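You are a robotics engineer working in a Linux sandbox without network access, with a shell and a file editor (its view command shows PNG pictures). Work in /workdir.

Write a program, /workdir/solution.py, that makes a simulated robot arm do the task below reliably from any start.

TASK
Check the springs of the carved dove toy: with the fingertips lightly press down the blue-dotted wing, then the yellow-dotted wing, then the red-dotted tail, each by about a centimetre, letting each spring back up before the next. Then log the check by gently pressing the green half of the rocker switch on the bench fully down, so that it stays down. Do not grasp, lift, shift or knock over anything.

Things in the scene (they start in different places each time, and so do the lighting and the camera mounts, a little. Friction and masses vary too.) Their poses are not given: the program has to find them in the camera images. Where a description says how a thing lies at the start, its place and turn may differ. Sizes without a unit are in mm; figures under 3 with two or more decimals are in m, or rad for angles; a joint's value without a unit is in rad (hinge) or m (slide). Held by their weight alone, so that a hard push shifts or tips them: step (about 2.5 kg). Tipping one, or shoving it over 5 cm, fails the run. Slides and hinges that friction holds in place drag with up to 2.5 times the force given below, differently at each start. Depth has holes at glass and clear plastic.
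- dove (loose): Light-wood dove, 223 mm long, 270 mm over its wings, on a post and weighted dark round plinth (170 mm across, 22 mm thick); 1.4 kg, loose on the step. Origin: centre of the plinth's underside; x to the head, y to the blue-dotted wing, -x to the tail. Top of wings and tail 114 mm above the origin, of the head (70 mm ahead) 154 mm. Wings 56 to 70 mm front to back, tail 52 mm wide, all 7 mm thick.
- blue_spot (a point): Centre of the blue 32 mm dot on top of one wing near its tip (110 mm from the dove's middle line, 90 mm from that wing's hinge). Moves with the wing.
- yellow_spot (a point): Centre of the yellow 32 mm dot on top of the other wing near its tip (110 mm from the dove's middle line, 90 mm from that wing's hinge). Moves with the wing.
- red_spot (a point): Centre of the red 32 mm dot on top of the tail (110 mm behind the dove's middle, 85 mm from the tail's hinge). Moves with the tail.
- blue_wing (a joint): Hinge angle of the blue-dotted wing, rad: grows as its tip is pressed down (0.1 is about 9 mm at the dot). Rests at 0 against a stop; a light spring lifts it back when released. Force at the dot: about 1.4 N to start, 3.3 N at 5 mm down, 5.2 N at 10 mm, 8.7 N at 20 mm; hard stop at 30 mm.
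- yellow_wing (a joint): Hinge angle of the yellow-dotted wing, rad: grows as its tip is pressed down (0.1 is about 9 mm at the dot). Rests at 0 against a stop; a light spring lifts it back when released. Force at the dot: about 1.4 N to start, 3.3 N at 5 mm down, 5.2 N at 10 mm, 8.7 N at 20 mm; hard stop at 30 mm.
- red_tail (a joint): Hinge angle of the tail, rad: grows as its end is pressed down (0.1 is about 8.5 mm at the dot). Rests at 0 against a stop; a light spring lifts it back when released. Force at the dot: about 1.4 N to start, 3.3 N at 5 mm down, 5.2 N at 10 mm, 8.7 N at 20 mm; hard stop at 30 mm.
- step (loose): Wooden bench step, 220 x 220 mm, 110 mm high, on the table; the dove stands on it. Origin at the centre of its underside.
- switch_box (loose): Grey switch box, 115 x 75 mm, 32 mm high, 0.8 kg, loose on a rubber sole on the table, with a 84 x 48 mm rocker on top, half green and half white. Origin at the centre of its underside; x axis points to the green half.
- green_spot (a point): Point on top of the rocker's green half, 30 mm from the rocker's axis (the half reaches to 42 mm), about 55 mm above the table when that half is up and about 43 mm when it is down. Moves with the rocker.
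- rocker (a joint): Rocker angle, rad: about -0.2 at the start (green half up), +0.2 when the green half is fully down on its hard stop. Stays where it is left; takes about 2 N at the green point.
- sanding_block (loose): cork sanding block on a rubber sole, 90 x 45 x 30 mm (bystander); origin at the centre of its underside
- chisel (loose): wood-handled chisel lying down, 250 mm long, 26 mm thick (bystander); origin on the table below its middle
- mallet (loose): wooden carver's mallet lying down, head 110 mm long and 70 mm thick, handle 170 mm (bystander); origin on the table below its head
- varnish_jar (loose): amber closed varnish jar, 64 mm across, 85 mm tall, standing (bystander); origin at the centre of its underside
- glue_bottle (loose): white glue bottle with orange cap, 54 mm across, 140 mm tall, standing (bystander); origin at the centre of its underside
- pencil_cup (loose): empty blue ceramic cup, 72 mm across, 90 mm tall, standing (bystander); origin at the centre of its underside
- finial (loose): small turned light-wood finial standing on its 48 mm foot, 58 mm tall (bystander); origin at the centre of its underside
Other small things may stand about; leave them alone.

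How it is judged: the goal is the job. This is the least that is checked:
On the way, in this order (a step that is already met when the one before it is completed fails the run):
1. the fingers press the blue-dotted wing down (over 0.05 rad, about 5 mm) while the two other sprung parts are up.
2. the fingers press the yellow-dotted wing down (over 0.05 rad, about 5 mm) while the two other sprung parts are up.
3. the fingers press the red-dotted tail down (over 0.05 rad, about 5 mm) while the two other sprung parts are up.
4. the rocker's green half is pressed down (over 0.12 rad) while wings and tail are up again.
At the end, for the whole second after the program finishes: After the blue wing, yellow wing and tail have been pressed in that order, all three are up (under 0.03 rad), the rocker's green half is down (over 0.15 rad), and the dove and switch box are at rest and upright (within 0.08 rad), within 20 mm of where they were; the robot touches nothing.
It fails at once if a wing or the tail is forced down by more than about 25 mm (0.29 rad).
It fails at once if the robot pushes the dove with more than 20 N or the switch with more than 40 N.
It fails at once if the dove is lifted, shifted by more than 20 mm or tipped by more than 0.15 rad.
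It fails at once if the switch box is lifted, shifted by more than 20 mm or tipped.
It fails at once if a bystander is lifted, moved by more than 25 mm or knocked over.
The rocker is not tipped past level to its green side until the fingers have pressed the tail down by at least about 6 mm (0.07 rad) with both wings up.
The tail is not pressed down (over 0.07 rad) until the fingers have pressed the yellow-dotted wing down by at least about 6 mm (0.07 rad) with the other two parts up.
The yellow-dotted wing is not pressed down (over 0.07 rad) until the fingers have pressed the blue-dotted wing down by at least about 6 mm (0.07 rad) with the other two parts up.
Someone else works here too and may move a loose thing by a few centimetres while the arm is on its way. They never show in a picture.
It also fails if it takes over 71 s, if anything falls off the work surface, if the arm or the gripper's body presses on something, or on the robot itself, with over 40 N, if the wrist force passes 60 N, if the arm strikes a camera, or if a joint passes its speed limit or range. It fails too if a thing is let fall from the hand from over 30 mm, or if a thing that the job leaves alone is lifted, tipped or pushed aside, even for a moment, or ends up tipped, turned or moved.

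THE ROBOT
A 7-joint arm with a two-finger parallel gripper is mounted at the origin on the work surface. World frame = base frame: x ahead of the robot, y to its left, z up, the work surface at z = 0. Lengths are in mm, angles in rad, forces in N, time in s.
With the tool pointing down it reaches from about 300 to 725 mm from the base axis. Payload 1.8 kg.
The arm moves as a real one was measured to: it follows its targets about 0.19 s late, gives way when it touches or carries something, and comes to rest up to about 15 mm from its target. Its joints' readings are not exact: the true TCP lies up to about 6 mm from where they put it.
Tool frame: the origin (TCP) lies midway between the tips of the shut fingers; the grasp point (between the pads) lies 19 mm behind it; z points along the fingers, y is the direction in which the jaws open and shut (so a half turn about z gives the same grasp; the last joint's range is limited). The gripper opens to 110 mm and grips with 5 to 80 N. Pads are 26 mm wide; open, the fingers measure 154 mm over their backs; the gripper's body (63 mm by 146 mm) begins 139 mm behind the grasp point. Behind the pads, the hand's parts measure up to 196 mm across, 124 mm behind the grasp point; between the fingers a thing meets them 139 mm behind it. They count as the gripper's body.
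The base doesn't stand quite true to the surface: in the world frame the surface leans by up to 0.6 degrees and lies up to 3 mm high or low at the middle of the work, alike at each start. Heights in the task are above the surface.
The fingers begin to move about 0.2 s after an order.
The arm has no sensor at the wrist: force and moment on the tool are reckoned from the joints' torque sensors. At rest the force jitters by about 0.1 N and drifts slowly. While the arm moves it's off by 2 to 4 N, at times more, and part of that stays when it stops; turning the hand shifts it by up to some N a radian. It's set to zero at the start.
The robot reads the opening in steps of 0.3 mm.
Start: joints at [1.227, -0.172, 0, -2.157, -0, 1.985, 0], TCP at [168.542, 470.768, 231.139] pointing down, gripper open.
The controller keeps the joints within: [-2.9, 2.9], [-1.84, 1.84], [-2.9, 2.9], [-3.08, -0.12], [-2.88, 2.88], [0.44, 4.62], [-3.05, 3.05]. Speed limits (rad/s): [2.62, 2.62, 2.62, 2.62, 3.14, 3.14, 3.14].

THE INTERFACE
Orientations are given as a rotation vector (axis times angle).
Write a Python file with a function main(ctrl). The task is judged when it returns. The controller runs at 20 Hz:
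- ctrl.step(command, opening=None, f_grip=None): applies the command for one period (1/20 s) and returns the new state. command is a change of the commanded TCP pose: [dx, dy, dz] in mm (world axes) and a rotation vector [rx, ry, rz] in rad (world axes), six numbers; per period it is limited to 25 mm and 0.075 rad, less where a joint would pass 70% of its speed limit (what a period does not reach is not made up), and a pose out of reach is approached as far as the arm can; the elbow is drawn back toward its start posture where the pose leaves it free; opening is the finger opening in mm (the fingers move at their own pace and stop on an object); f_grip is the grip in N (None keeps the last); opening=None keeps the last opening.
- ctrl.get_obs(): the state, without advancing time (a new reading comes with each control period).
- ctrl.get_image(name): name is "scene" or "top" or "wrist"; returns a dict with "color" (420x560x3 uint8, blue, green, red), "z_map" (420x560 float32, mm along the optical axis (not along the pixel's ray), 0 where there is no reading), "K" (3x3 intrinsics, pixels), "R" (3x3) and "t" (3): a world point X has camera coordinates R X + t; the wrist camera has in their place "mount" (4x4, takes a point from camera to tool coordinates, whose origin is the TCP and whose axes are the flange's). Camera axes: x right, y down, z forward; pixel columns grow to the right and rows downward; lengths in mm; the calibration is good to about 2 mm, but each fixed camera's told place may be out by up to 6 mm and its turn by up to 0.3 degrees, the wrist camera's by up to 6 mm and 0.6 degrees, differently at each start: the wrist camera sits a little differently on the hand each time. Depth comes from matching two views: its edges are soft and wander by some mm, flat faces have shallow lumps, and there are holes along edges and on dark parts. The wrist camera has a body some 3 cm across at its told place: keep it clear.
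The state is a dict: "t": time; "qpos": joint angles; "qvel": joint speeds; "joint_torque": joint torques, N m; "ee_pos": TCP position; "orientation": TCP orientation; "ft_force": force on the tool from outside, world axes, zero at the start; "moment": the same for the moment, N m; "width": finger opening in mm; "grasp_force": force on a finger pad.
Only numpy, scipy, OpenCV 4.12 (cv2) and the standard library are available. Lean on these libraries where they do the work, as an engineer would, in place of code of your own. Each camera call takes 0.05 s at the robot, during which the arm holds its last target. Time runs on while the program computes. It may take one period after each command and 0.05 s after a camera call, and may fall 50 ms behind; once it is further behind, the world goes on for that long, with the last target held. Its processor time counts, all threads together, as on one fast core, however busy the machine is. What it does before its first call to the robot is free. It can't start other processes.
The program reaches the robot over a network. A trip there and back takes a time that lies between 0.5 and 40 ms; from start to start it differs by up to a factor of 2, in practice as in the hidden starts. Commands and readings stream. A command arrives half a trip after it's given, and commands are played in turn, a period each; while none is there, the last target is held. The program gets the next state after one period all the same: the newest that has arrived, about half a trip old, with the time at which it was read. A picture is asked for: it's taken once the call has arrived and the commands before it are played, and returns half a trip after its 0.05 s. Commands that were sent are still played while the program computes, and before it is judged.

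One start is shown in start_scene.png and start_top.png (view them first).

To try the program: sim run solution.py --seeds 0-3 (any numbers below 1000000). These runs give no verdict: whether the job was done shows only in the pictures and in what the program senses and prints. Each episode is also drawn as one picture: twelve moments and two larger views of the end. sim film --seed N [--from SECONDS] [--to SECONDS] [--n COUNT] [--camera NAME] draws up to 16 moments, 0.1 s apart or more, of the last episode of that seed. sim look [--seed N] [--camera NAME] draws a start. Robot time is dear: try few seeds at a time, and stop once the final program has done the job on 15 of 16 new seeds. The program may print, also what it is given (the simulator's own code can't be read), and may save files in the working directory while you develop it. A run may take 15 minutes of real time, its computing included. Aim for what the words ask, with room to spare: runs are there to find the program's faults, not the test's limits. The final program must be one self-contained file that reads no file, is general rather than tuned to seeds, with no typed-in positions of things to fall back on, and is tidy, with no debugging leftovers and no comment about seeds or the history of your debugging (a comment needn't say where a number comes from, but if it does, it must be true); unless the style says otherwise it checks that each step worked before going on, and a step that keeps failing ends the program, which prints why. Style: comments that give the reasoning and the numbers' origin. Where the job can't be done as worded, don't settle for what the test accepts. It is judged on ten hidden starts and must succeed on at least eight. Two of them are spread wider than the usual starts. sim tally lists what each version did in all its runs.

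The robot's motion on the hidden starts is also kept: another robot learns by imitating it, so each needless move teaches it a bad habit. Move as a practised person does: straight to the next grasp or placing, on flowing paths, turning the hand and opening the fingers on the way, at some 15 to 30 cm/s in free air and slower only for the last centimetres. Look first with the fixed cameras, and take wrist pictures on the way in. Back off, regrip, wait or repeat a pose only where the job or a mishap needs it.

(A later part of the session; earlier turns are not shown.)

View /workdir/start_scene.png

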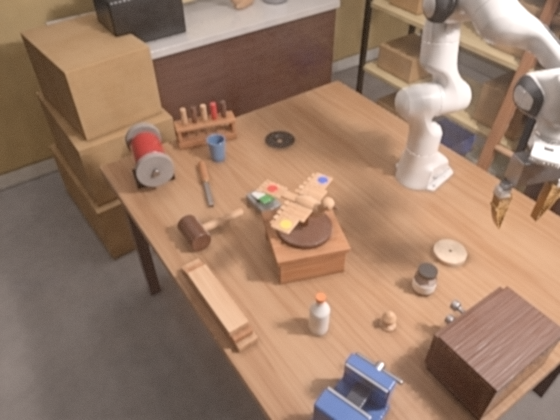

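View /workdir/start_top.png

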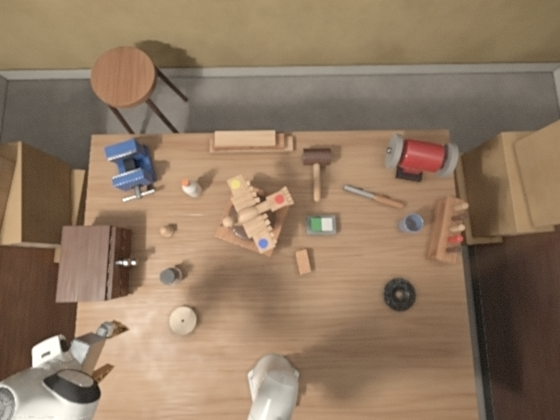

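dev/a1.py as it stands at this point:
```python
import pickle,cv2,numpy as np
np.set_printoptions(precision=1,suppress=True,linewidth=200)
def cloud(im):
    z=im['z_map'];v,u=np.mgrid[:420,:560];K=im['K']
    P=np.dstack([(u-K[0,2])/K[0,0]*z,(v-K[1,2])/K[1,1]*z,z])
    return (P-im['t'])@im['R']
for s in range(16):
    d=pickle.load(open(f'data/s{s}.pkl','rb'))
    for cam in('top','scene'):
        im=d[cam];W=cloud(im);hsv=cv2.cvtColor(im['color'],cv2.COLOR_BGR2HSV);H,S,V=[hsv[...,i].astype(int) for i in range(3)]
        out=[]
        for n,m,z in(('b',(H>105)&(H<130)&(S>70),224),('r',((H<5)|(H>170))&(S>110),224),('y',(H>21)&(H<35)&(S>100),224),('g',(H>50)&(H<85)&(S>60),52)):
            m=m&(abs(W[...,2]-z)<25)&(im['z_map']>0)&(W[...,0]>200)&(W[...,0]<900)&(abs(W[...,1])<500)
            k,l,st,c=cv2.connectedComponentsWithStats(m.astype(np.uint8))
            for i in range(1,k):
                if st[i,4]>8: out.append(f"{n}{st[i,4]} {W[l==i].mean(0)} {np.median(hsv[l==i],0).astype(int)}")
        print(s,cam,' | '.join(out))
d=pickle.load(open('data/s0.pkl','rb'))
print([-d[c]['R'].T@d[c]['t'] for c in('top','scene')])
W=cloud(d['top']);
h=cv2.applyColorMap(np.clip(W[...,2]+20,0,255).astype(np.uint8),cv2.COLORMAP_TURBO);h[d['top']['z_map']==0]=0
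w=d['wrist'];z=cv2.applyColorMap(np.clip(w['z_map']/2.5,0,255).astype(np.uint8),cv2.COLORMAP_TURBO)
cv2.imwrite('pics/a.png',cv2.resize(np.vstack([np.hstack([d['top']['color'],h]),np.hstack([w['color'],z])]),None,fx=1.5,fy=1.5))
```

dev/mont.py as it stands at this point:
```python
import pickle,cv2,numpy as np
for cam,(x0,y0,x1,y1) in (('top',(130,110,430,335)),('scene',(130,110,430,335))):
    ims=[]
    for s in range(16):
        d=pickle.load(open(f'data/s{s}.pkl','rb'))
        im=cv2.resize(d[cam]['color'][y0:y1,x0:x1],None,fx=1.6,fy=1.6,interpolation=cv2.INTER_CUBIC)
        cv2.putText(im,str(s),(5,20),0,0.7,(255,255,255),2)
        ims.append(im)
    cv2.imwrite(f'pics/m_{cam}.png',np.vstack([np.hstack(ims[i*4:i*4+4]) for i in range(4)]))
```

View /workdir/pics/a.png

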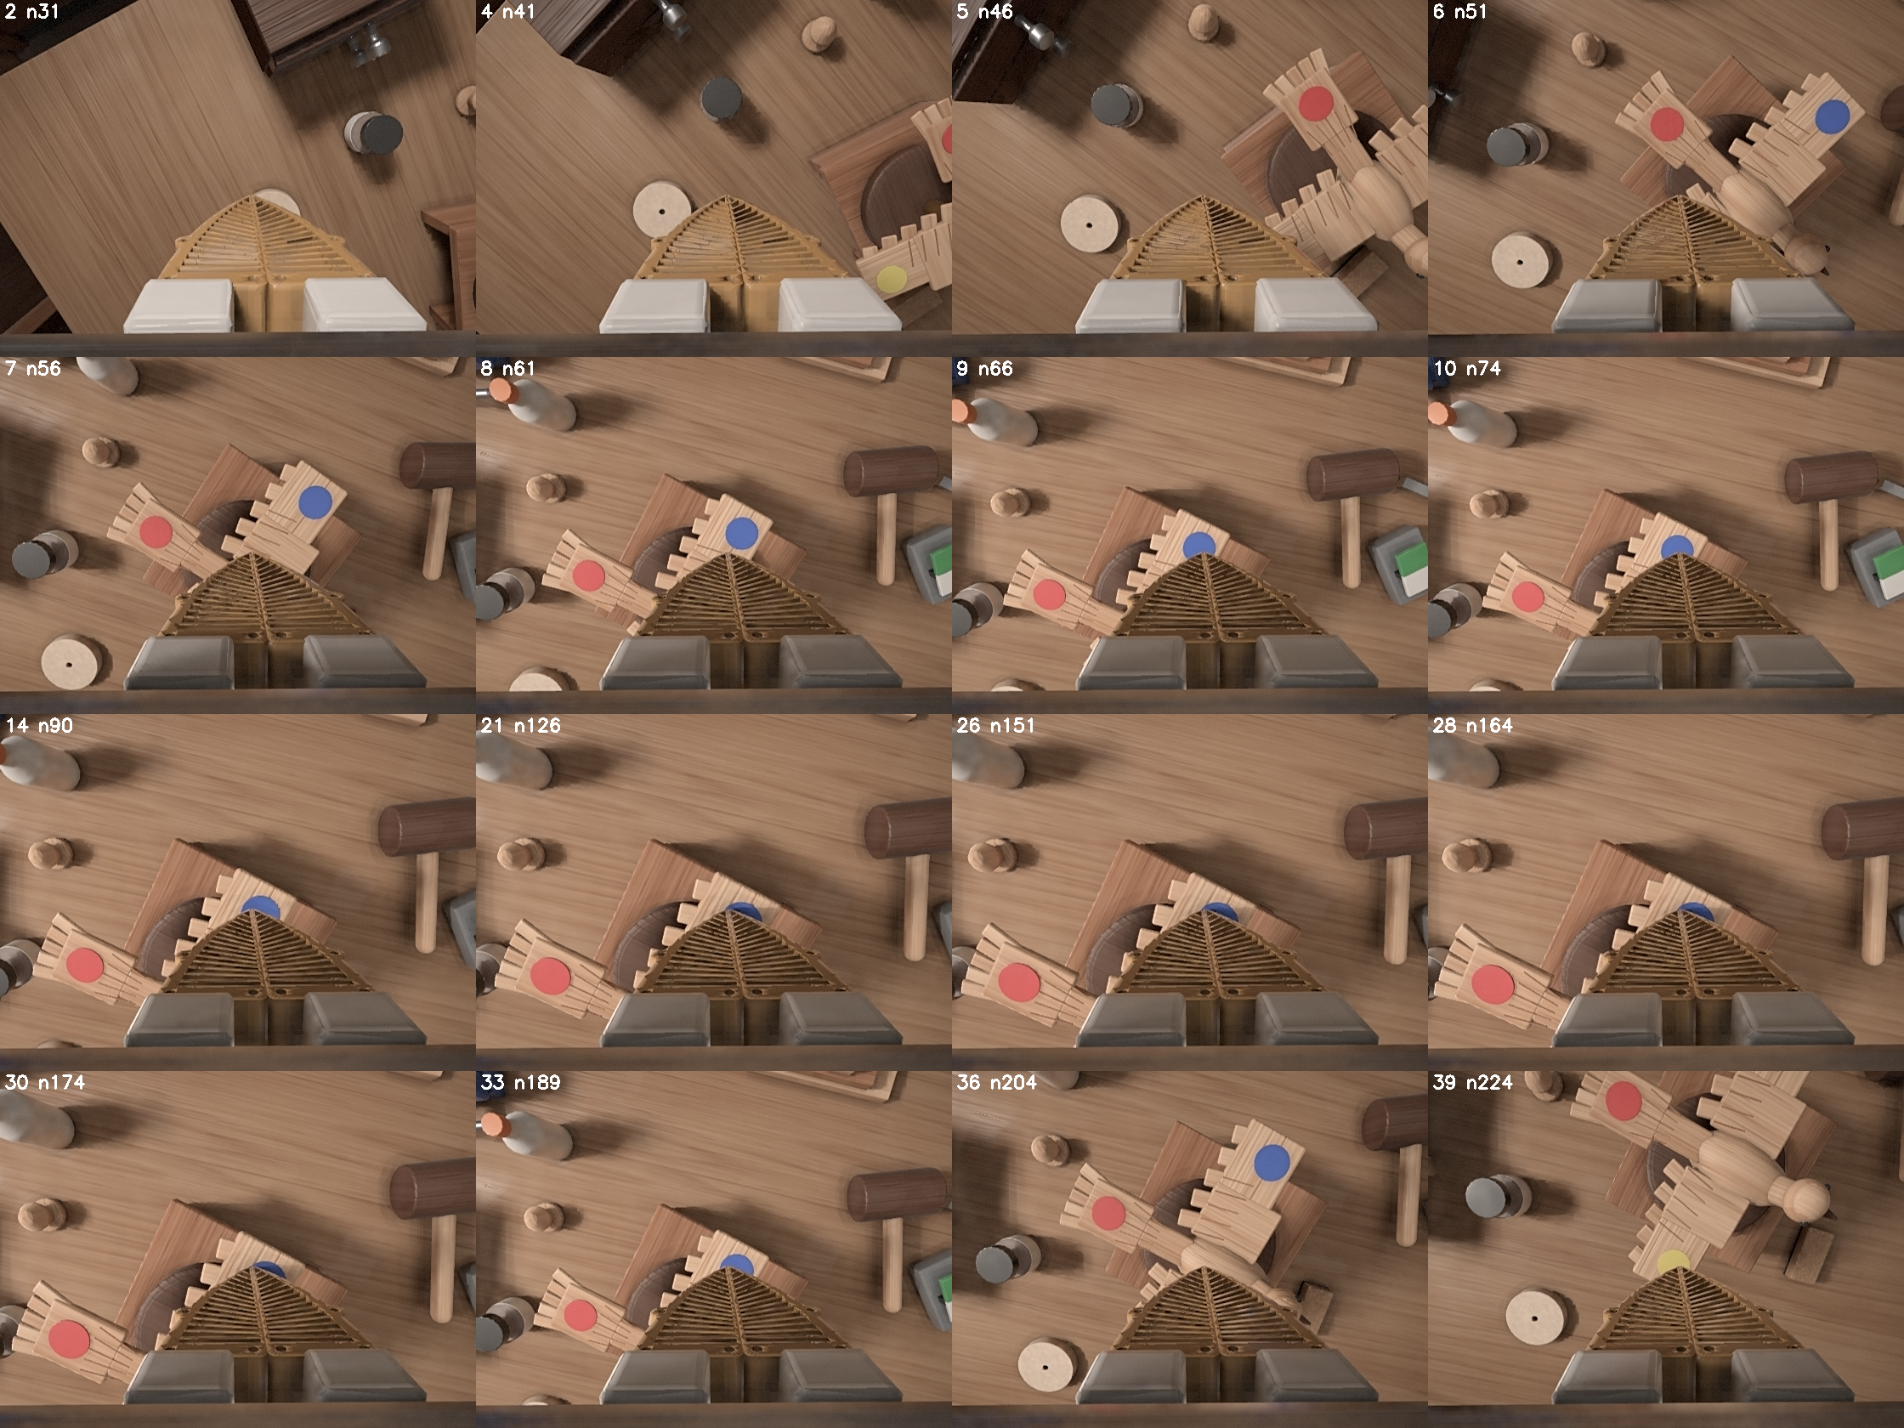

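```bash
cd /workdir; cat > dev/a3.py <<'E'
import pickle,cv2,numpy as np
from scipy.spatial.transform import Rotation as Rot
np.set_printoptions(precision=1,suppress=True,linewidth=220)
P,log,imgs=pickle.load(open('/tmp/probe.pkl','rb'))
def tcloud(im):
    z=im['z_map'];v,u=np.mgrid[:420,:560];K=im['K']
    C=np.dstack([(u-K[0,2])/K[0,0]*z,(v-K[1,2])/K[1,1]*z,z]);M=im['mount']
    return C@M[:3,:3].T+M[:3,3]
for k,(n,a,im,b) in enumerate(imgs):
    T=tcloud(im);hsv=cv2.cvtColor(im['color'],cv2.COLOR_BGR2HSV);H,S,V=[hsv[...,i].astype(int) for i in range(3)]
    out=''
    for nm,m in(('b',(H>105)&(H<130)&(S>70)),('r',((H<5)|(H>170))&(S>110)),('y',(H>22)&(H<35)&(S>80))):
        W=Rot.from_rotvec(b['orientation']).apply(T.reshape(-1,3)).reshape(T.shape)+b['ee_pos']
        m=m&(abs(W[...,2]-225)<25)&(im['z_map']>0)
        kk,l,st,c=cv2.connectedComponentsWithStats(m.astype(np.uint8))
        if kk>1:
            i=1+st[1:,4].argmax()
            if st[i,4]>60:
                t=T[l==i]; t=np.r_[t[:,:2].mean(0),np.median(t[:,2])]
                f=lambda o:Rot.from_rotvec(o['orientation']).apply(t)+o['ee_pos']
                out+=f" {nm}{st[i,4]} a{f(a)} b{f(b)} tz{t[2]:.1f} {np.median(hsv[l==i],0).astype(int)}"
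    print(k,n,b['ee_pos'][2].round(1),out)
im=imgs[10][2];T=tcloud(im)
for r in range(222,262,2): print(r,T[r,292],T[r,296],im['z_map'][r,284:308:2].round())
for r in range(262,400,10): print(r,T[r,280],T[r,296],T[r,320])
z=im['z_map'];zz=cv2.applyColorMap(np.clip((z-100)*1.2,0,255).astype(np.uint8),cv2.COLORMAP_TURBO);zz[z==0]=0
im2=imgs[28][2];z=im2['z_map'];z2=cv2.applyColorMap(np.clip((z-180)*4,0,255).astype(np.uint8),cv2.COLORMAP_TURBO);z2[z==0]=0
cr=lambda a:cv2.resize(a[170:330,190:400],None,fx=4,fy=4,interpolation=cv2.INTER_NEAREST)
cv2.imwrite('pics/a.png',np.vstack([np.hstack([cr(im['color']),cr(zz)]),np.hstack([cr(im2['color']),cr(z2)])]))
E
python3 dev/a3.py
```

View /workdir/pics/a.png

```text
0 21 312.5 
1 26 312.0 
2 31 310.0 
3 36 309.8  y70 a[395.7 155.6 229.9] b[403.3 134.  230.2] tz75.6 [ 23 118 169]
4 41 307.9  r269 a[527.1 237.  231.7] b[541.3 206.9 230.9] tz75.7 [  1 149 168] y676 a[404.  149.8 230.5] b[413.9 126.  229.9] tz75.2 [ 23 116 178]
5 46 306.3  r1266 a[533.6 227.4 231.3] b[551.3 201.9 231.9] tz73.3 [  1 151 180]
6 51 305.2  b1167 a[611.9  90.8 232.1] b[626.5  68.9 232.8] tz73.7 [113 127 144] r1185 a[530.6 223.  231.2] b[551.2 204.5 231.2] tz74.6 [  1 146 183]
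7 56 302.5  b1082 a[610.9  85.3 232.2] b[624.6  73.5 232.2] tz71.9 [113 118 164] r1096 a[530.  217.9 230.9] b[548.  208.6 230.7] tz71.3 [  1 138 203]
8 61 300.2  b1035 a[612.5  82.3 232.1] b[619.2  76.3 231.9] tz68.8 [113 120 176] r1034 a[532.5 215.3 230.6] b[541.4 210.7 230.4] tz67.2 [  1 135 218]
9 66 299.9  b728 a[617.4  81.4 232. ] b[619.2  80.9 232. ] tz67.9 [113 119 178] r1007 a[535.  213.5 230.3] b[536.9 213.  230.2] tz65.8 [  1 134 223]
10 74 300.1  b584 a[619.9  81.1 232. ] b[619.9  81.7 231.8] tz68.2 [113 119 178] r994 a[535.9 212.9 230.1] b[535.8 213.5 230.2] tz67.1 [  1 135 222]
11 78 299.4  b568 a[620.3  81.1 232. ] b[620.2  81.6 231.6] tz67.8 [113 118 177] r989 a[536.  212.9 230.2] b[535.8 213.4 230.1] tz67.3 [  1 135 223]
12 82 293.0  b579 a[620.9  80.8 232.9] b[618.8  81.2 229.1] tz63.9 [113 118 177] r1006 a[536.4 213.  231. ] b[534.2 213.3 227.8] tz64.3 [  1 135 222]
13 86 269.7  b670 a[620.6  80.1 234.6] b[620.9  80.8 227.2] tz42.5 [113 118 174] r1151 a[535.9 213.1 233. ] b[536.1 213.7 225.6] tz44.5 [  1 135 221]
14 90 251.4  b560 a[623.1  79.5 233.3] b[622.8  80.  230.2] tz21.1 [113 118 163] r1341 a[536.2 213.3 231.6] b[535.7 213.7 228.7] tz23.8 [  1 136 219]
15 96 249.2  b527 a[623.4  79.2 231.9] b[623.5  79.5 231.8] tz17.2 [113 117 162] r1363 a[536.  213.3 230.2] b[535.9 213.6 230.2] tz20.6 [  1 136 219]
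16 101 248.4  b500 a[623.5  79.1 231.9] b[623.8  79.2 231.5] tz16.7 [113 117 160] r1354 a[535.9 213.3 230.3] b[536.  213.4 229.9] tz20.6 [  1 136 219]
17 106 244.9  b456 a[624.1  79.  232.1] b[624.2  79.  231.1] tz13.5 [113 117 152] r1384 a[535.9 213.4 230.6] b[535.9 213.4 229.6] tz17.4 [  1 136 219]
18 111 241.2  b422 a[624.6  78.9 232.2] b[624.6  78.9 231.3] tz9.7 [113 117 135] r1431 a[535.9 213.4 230.5] b[535.9 213.4 229.6] tz13.7 [  1 136 219]
19 116 237.6  b388 a[624.9  78.8 232.1] b[624.9  78.8 231.2] tz6.2 [114 116 120] r1470 a[535.9 213.5 230.5] b[535.9 213.5 229.6] tz10.2 [  1 136 218]
20 121 234.1  b360 a[625.3  78.6 232.2] b[625.3  78.6 231.3] tz2.5 [114 115  97] r1513 a[535.9 213.5 230.6] b[535.9 213.5 229.6] tz6.6 [  1 136 218]
21 126 230.6  b340 a[625.6  78.6 232.2] b[625.6  78.6 231.3] tz-1.0 [114 116  96] r1563 a[535.9 213.5 230.5] b[535.9 213.5 229.6] tz3.2 [  1 136 218]
22 131 228.3  b325 a[625.7  78.5 231.6] b[625.8  78.5 231.4] tz-3.4 [114 115 101] r1588 a[535.9 213.4 230.3] b[535.9 213.4 230.1] tz0.3 [  1 136 217]
23 136 226.3  b326 a[625.8  78.5 229.9] b[625.8  78.6 229.3] tz-3.2 [114 114 101] r1604 a[535.9 213.5 230.4] b[535.9 213.5 229.7] tz-1.2 [  1 136 217]
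24 141 224.3  b330 a[625.7  78.7 227.5] b[625.7  78.7 226.9] tz-2.9 [114 115 106] r1640 a[535.9 213.5 230.3] b[535.9 213.5 229.7] tz-3.3 [  1 136 217]
25 146 222.3  b328 a[625.6  78.6 225. ] b[625.6  78.6 224.5] tz-2.4 [114 115 105] r1663 a[535.9 213.5 230.4] b[535.9 213.5 229.8] tz-5.4 [  1 136 217]
26 151 220.2  b331 a[625.5  78.6 222.6] b[625.4  78.6 222. ] tz-2.0 [114 116 102] r1695 a[536.  213.5 230.4] b[535.9 213.5 229.8] tz-7.4 [  1 136 216]
27 156 218.2  b330 a[625.3  78.8 220.1] b[625.2  78.8 219.5] tz-1.5 [114 116 104] r1727 a[535.9 213.5 230.3] b[535.8 213.5 229.7] tz-9.3 [  1 136 216]
28 164 217.2  b334 a[625.1  78.8 218.2] b[625.1  78.8 218.2] tz-1.3 [114 117 102] r1747 a[535.9 213.5 230.1] b[535.9 213.5 230.1] tz-10.8 [  1 136 216]
29 169 217.3  b330 a[625.1  78.8 218.2] b[625.1  78.8 218.3] tz-1.2 [114 117 101] r1743 a[535.8 213.5 230.1] b[535.9 213.5 230.2] tz-10.8 [  1 136 216]
30 174 227.8  b235 a[626.1  78.4 224.9] b[627.2  78.5 230.2] tz-2.5 [114 112  93] r1664 a[535.5 213.5 228.6] b[536.5 213.6 233.5] tz-4.5 [  1 136 216]
31 179 257.1  b204 a[626.6  78.4 228.4] b[626.5  78.4 237.6] tz19.4 [114 110 157] r1341 a[536.2 213.4 226.8] b[536.  213.4 236. ] tz21.9 [  1 136 219]
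32 184 283.6  b398 a[623.5  79.1 230.2] b[623.6  79.1 233.6] tz49.8 [113 116 171] r1081 a[536.1 213.3 228.6] b[536.3 213.2 231.9] tz52.1 [  1 136 220]
33 189 285.3  b425 a[623.1  79.2 231.9] b[622.8  79.5 231.9] tz53.2 [113 116 173] r1059 a[536.2 213.2 230.2] b[535.9 213.4 230.2] tz55.5 [  1 136 220]
34 194 286.1  b671 a[622.1  78.6 231.7] b[616.4  80.6 232. ] tz53.9 [113 119 174] r1062 a[538.  212.6 230.1] b[532.3 214.7 230.7] tz56.4 [  1 136 220]
35 199 291.2  b1176 a[621.   79.3 231.5] b[606.3  82.9 232.5] tz58.1 [113 120 174] r1094 a[541.8 212.8 229.9] b[527.2 216.4 231.4] tz61.9 [  1 134 214]
36 204 297.6  b1307 a[622.3  80.2 231.8] b[605.6  83.9 232.6] tz62.8 [113 122 164] r1188 a[543.2 213.8 230.6] b[526.5 217.5 231.3] tz67.2 [  1 135 203]
37 209 301.3  b1476 a[620.9  82.1 232.2] b[608.9  83.9 232.9] tz66.2 [113 127 146] r1344 a[541.9 215.6 231.3] b[529.9 217.4 231.5] tz69.1 [  1 140 189]
38 214 302.5  b169 a[606.1  80.6 232.4] b[601.1  80.7 232.7] tz69.3 [113 124 136] r1435 a[539.2 217.  231.6] b[534.2 217.2 231.7] tz70.1 [  1 143 184] y109 a[413.5 144.5 230.5] b[408.4 144.8 230.4] tz72.1 [ 23 113 203]
39 224 301.6  r1489 a[537.  217.1 231.8] b[536.9 217.4 231.8] tz69.1 [  1 144 182] y447 a[408.  140.6 230.7] b[407.9 140.9 230.7] tz70.9 [ 23 114 203]
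222 [-2.4  1.7 67.4] [-2.7  5.  68.8] [297. 296. 300. 298. 297. 297. 298. 297. 298. 298. 297. 298.]
224 [-4.1  1.7 67.6] [-4.   4.9 67.2] [299. 298. 297. 298. 297. 298. 297. 297. 299. 298. 299. 298.]
226 [-5.9  1.7 67.9] [-5.7  4.9 67.1] [299. 299. 299. 299. 298. 298. 297. 298. 297. 299. 299. 300.]
228 [-4.3  1.3 55.3] [-0.2  3.7 39.5] [298. 298. 298. 297. 285. 269. 269. 271. 283. 297. 299. 300.]
230 [ 8.8 -0.5  0.1] [10.5  1.7 -6.4] [300. 293. 272. 247. 229. 223. 222. 223. 230. 265. 290. 299.]
232 [ 9.7 -0.8 -8.2] [ 10.6   1.5 -11.3] [257. 232. 223. 220. 220. 220. 217. 219. 221. 224.   0.   0.]
234 [ 8.5 -0.8 -8.2] [ 10.6   1.3 -15.9] [214. 212. 216. 218. 221. 217. 213. 214. 220. 218. 217. 225.]
236 [  8.1  -0.9 -11.2] [ 10.5   1.1 -19.6] [212. 210. 209. 213. 218. 213. 209. 209. 218. 218. 214. 213.]
238 [  9.5  -1.2 -20.3] [ 10.4   1.  -23.6] [210. 211. 210. 208. 209. 207. 205. 206. 208. 209. 209. 211.]
240 [  9.1  -1.3 -23.1] [ 10.4   0.8 -27.6] [206. 207. 208. 208. 206. 203. 201. 200. 203. 206. 208. 210.]
242 [  8.2  -1.3 -24. ] [  9.9   0.7 -29.7] [200. 200. 201. 203. 205. 202. 199. 198. 199. 204. 207. 205.]
244 [  9.3  -1.5 -31.4] [ 10.    0.6 -33.5] [200. 198. 197. 195. 198. 197. 196. 195. 195. 197. 196. 197.]
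246 [  8.8  -1.6 -33.4] [  9.8   0.4 -36.8] [195. 197. 197. 196. 196. 193. 192. 192. 191. 193. 194. 195.]
248 [  8.9  -1.7 -37.4] [  9.6   0.3 -39.5] [190. 190. 191. 194. 192. 192. 190. 188. 187. 190. 192. 194.]
250 [  9.4  -1.9 -42.2] [  9.5   0.2 -42.6] [189. 188. 187. 185. 187. 188. 187. 185. 184. 186. 187. 186.]
252 [  9.1  -1.9 -44.6] [ 10.1  -0.  -47.6] [185. 186. 186. 185. 185. 184. 182. 181. 180. 180. 183. 182.]
254 [  8.6  -2.  -46.4] [  9.5  -0.1 -49. ] [180. 181. 180. 180. 183. 183. 180. 179. 178. 178. 179. 182.]
256 [  9.6  -2.2 -52.3] [  9.3  -0.2 -51.4] [179. 178. 179. 177. 177. 177. 178. 175. 175. 174. 175. 176.]
258 [  9.1  -2.2 -53.8] [  9.4  -0.3 -54.5] [173. 174. 176. 175. 176. 174. 175. 173. 173. 172. 173. 175.]
260 [  9.3  -2.3 -57.3] [  67.7   -7.9 -221.3] [172. 171. 170. 171. 172. 175.   0. 171. 169. 169. 169. 169.]
262 [ 10.1  -8.  -62.2] [  9.7  -0.6 -61. ] [ 10.6  10.3 -63.5]
272 [ 10.   -8.  -74.4] [  9.6  -1.1 -73.4] [ 10.    9.1 -74.4]
282 [  9.6  -8.  -84. ] [ 10.3  -1.6 -85.9] [  9.4   8.1 -83.7]
292 [  8.9  -8.  -92.1] [  9.9  -2.  -94.3] [ 10.8   6.8 -96.3]
302 [   9.7   -8.  -102.3] [  10.5   -2.4 -103.8] [  10.6    5.9 -104.1]
312 [   9.4   -8.  -109. ] [  10.4   -2.7 -110.9] [  10.7    5.1 -111.5]
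322 [  10.3   -8.  -117.2] [  10.1   -2.9 -116.9] [  10.7    4.5 -117.9]
332 [  10.3   -7.9 -123.1] [  10.2   -3.2 -122.9] [  10.6    3.9 -123.5]
342 [   7.8   -7.9 -124.3] [   8.1   -3.2 -124.8] [   7.8    3.8 -124.3]
352 [   5.1   -7.9 -125.2] [   5.1   -3.2 -125.2] [   4.9    3.9 -124.8]
362 [   1.8   -7.9 -125.2] [   1.9   -3.2 -125.3] [   1.1    4.  -124.2]
372 [  -1.5   -7.9 -125.2] [  -1.6   -3.2 -125.1] [  -1.9    4.  -124.7]
382 [  -5.2   -7.9 -124.9] [  -5.5   -3.1 -124.4] [  -5.2    4.1 -124.8]
392 [  21.6   -7.9 -163. ] [  22.2   -5.  -163.8] [  22.5   -0.7 -164.1]
```

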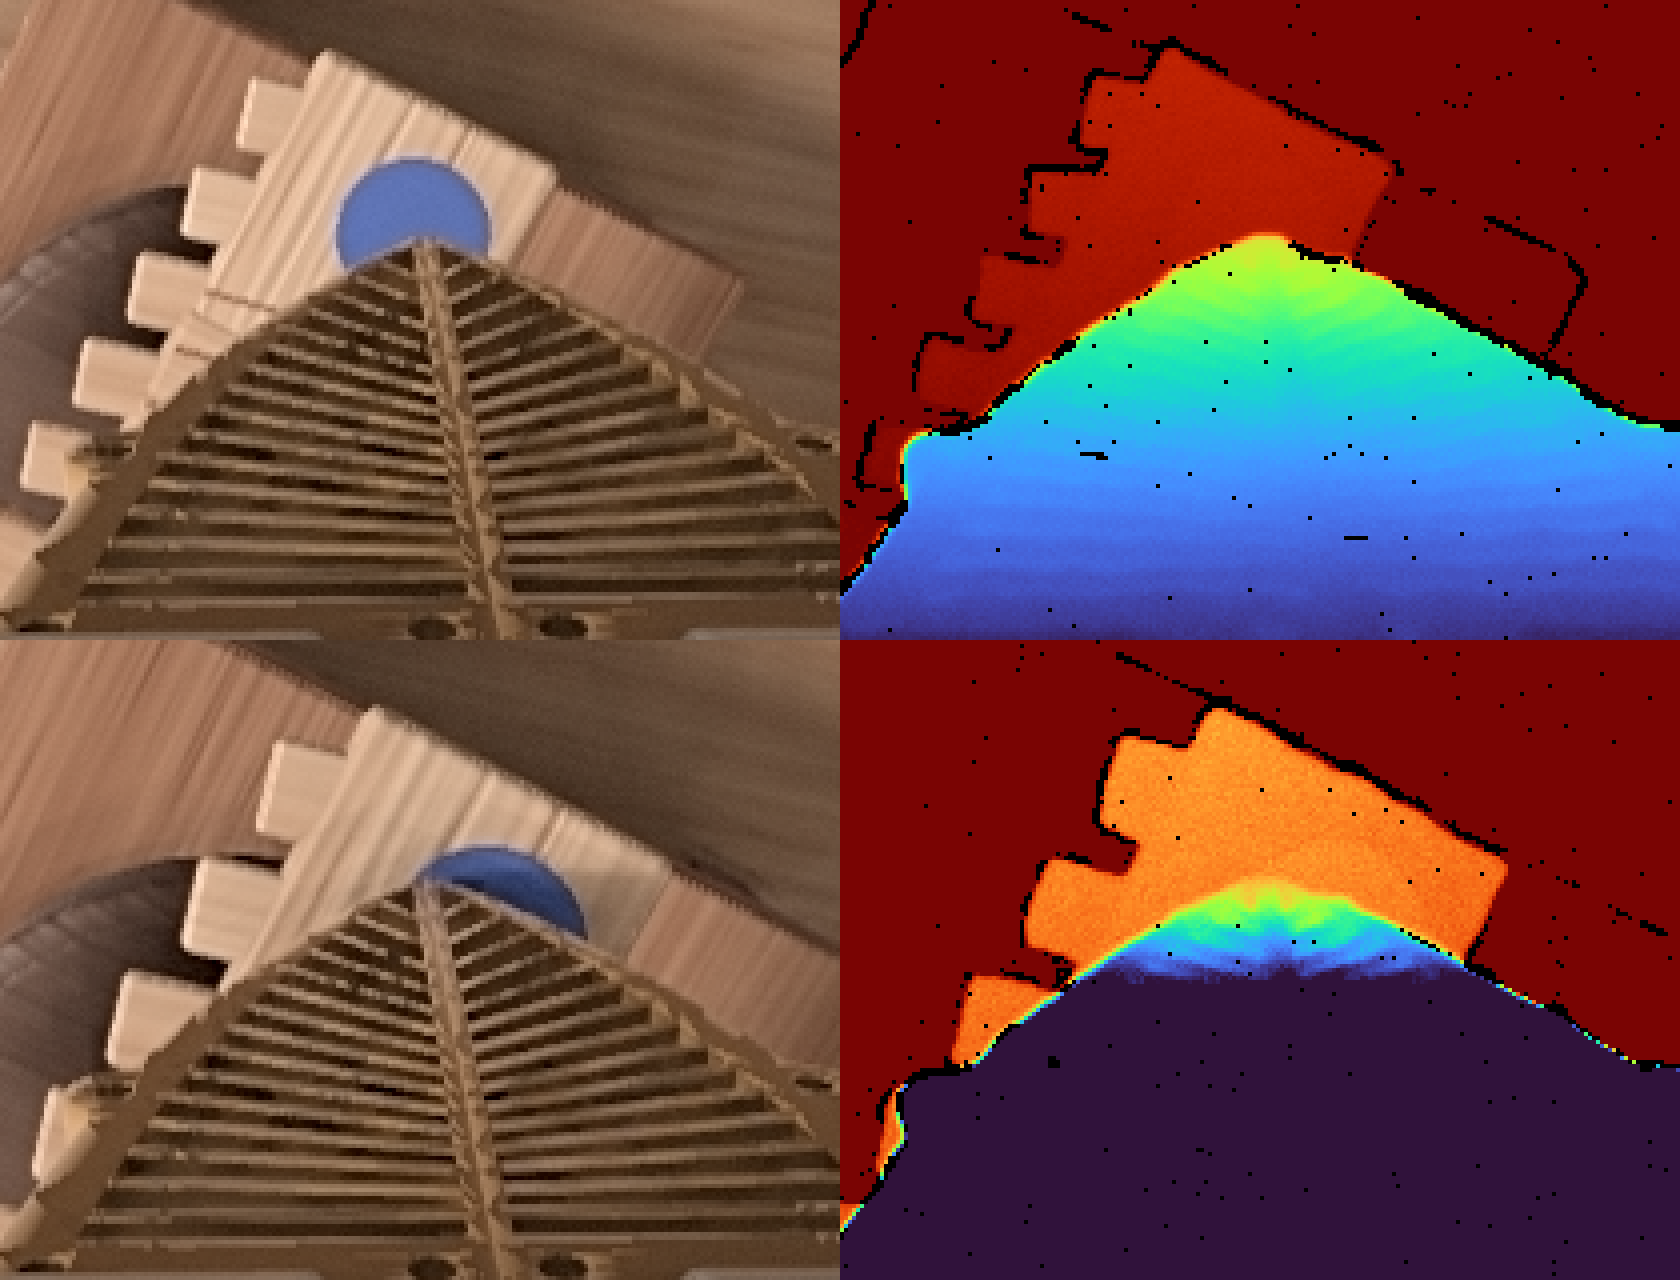

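```bash
cd /workdir; cat > dev/a4.py <<'E'
import pickle,cv2,numpy as np
from scipy.spatial.transform import Rotation as Rot
np.set_printoptions(precision=1,suppress=True,linewidth=220)
P,log,imgs=pickle.load(open('/tmp/probe.pkl','rb'))
def tcloud(im):
    z=im['z_map'];v,u=np.mgrid[:420,:560];K=im['K']
    C=np.dstack([(u-K[0,2])/K[0,0]*z,(v-K[1,2])/K[1,1]*z,z]);M=im['mount']
    return C@M[:3,:3].T+M[:3,3]
def plot(T,ok):
    c=np.zeros((700,1300,3),np.uint8);p=T[ok&(T[...,2]<10)]
    col=cv2.applyColorMap(np.clip((p[:,0]+15)*4,0,255).astype(np.uint8)[:,None],cv2.COLORMAP_TURBO)[:,0]
    c[np.clip((p[:,2]*3.5+650).astype(int),0,699),np.clip((p[:,1]*3.5+400).astype(int),0,799)]=col
    c[np.clip((p[:,2]*3.5+650).astype(int),0,699),np.clip((p[:,0]*3.5+1000).astype(int),800,1299)]=col
    for z in range(0,-181,-20): cv2.putText(c,str(z),(0,int(650+z*3.5)),0,.4,(255,255,255))
    for y in range(-100,101,20): cv2.putText(c,'|'+str(y),(int(400+y*3.5),690),0,.4,(255,255,255))
    for y in range(-40,61,20): cv2.putText(c,'|'+str(y),(int(1000+y*3.5),690),0,.4,(255,255,255))
    return c
im=imgs[10][2];a=plot(tcloud(im),im['z_map']>0)
im=pickle.load(open('data/s0.pkl','rb'))['wrist'];b=plot(tcloud(im),im['z_map']>0)
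cv2.imwrite('pics/a.png',np.vstack([a,b]))
R=[]
for s in range(16):
    im=pickle.load(open(f'data/s{s}.pkl','rb'))['wrist'];T=tcloud(im);ok=im['z_map']>0
    x,y,z=T.transpose(2,0,1)
    f=ok&(z>-100)&(z<-30)
    fx=np.percentile(x[f],75)
    inner=f&(x<fx-5)&(x>fx-20)
    fy=(np.median(y[inner&(y>0)])+np.median(y[inner&(y<0)]))/2
    body=ok&(z<-150)&(abs(y)<20)
    R.append([fx,fy,np.median(z[body]),np.median(x[body]),np.percentile(z[ok&(z<15)],99.8)]);print(s,np.array(R[-1]))
print(np.mean(R,0),np.std(R,0))
# reach
def fk(q):
    a=[0,0,0,82.5,-82.5,0,88];d=[333,0,316,0,384,0,0];al=[0,-1,1,1,-1,1,1];T=np.eye(4)
    for i in range(7):
        c,s=np.cos(q[i]),np.sin(q[i]);ca,sa=np.cos(al[i]*np.pi/2),np.sin(al[i]*np.pi/2)
        T=T@np.array([[c,-s,0,a[i]],[s*ca,c*ca,-sa,-sa*d[i]],[s*sa,c*sa,ca,ca*d[i]],[0,0,0,1]])
    return T
T=fk([1.227,-0.172,0,-2.157,0,1.985,0]);print(T[:3,3]);L=T[2,3]-231.139
for z in(45,120,215,280,300): print(z,np.sqrt((np.hypot(316,82.5)+np.hypot(384,82.5))**2-(z+L-333)**2)+88)
E
python3 dev/a4.py
```

View /workdir/pics/a.png

```text
0 [   9.9    2.  -166.8   22.    -2.5]
1 [  10.7   -3.7 -167.2   23.    -3.7]
2 [   8.9    1.2 -165.    20.8   -0.6]
3 [  13.4    0.5 -169.6   25.5   -4.6]
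4 [  14.7    0.4 -168.2   26.8   -0.8]
5 [  17.6    1.7 -170.8   29.4   -2.3]
6 [  12.5    2.2 -169.8   24.8   -5.8]
7 [  12.9   -1.4 -169.2   25.4   -4.1]
8 [  11.6   -1.7 -167.9   23.7   -4.2]
9 [  13.2    2.7 -168.7   24.6   -1. ]
10 [   9.9   -3.5 -164.9   22.     0.1]
11 [   8.7    2.  -164.4   20.7   -1.1]
12 [  14.8   -0.2 -171.1   26.9   -7.1]
13 [  12.8    3.4 -168.7   24.3   -4.5]
14 [  10.6    1.7 -166.8   22.3   -3.9]
15 [  13.5   -5.1 -170.7   26.4   -5.1]
[  12.2    0.1 -168.1   24.3   -3.2] [2.3 2.4 2.1 2.4 2. ]
[168.5 470.7 579.4]
45 804.8226805538836
120 794.5162576229241
215 769.4938104847038
280 743.9498596697783
300 734.574313528781
```

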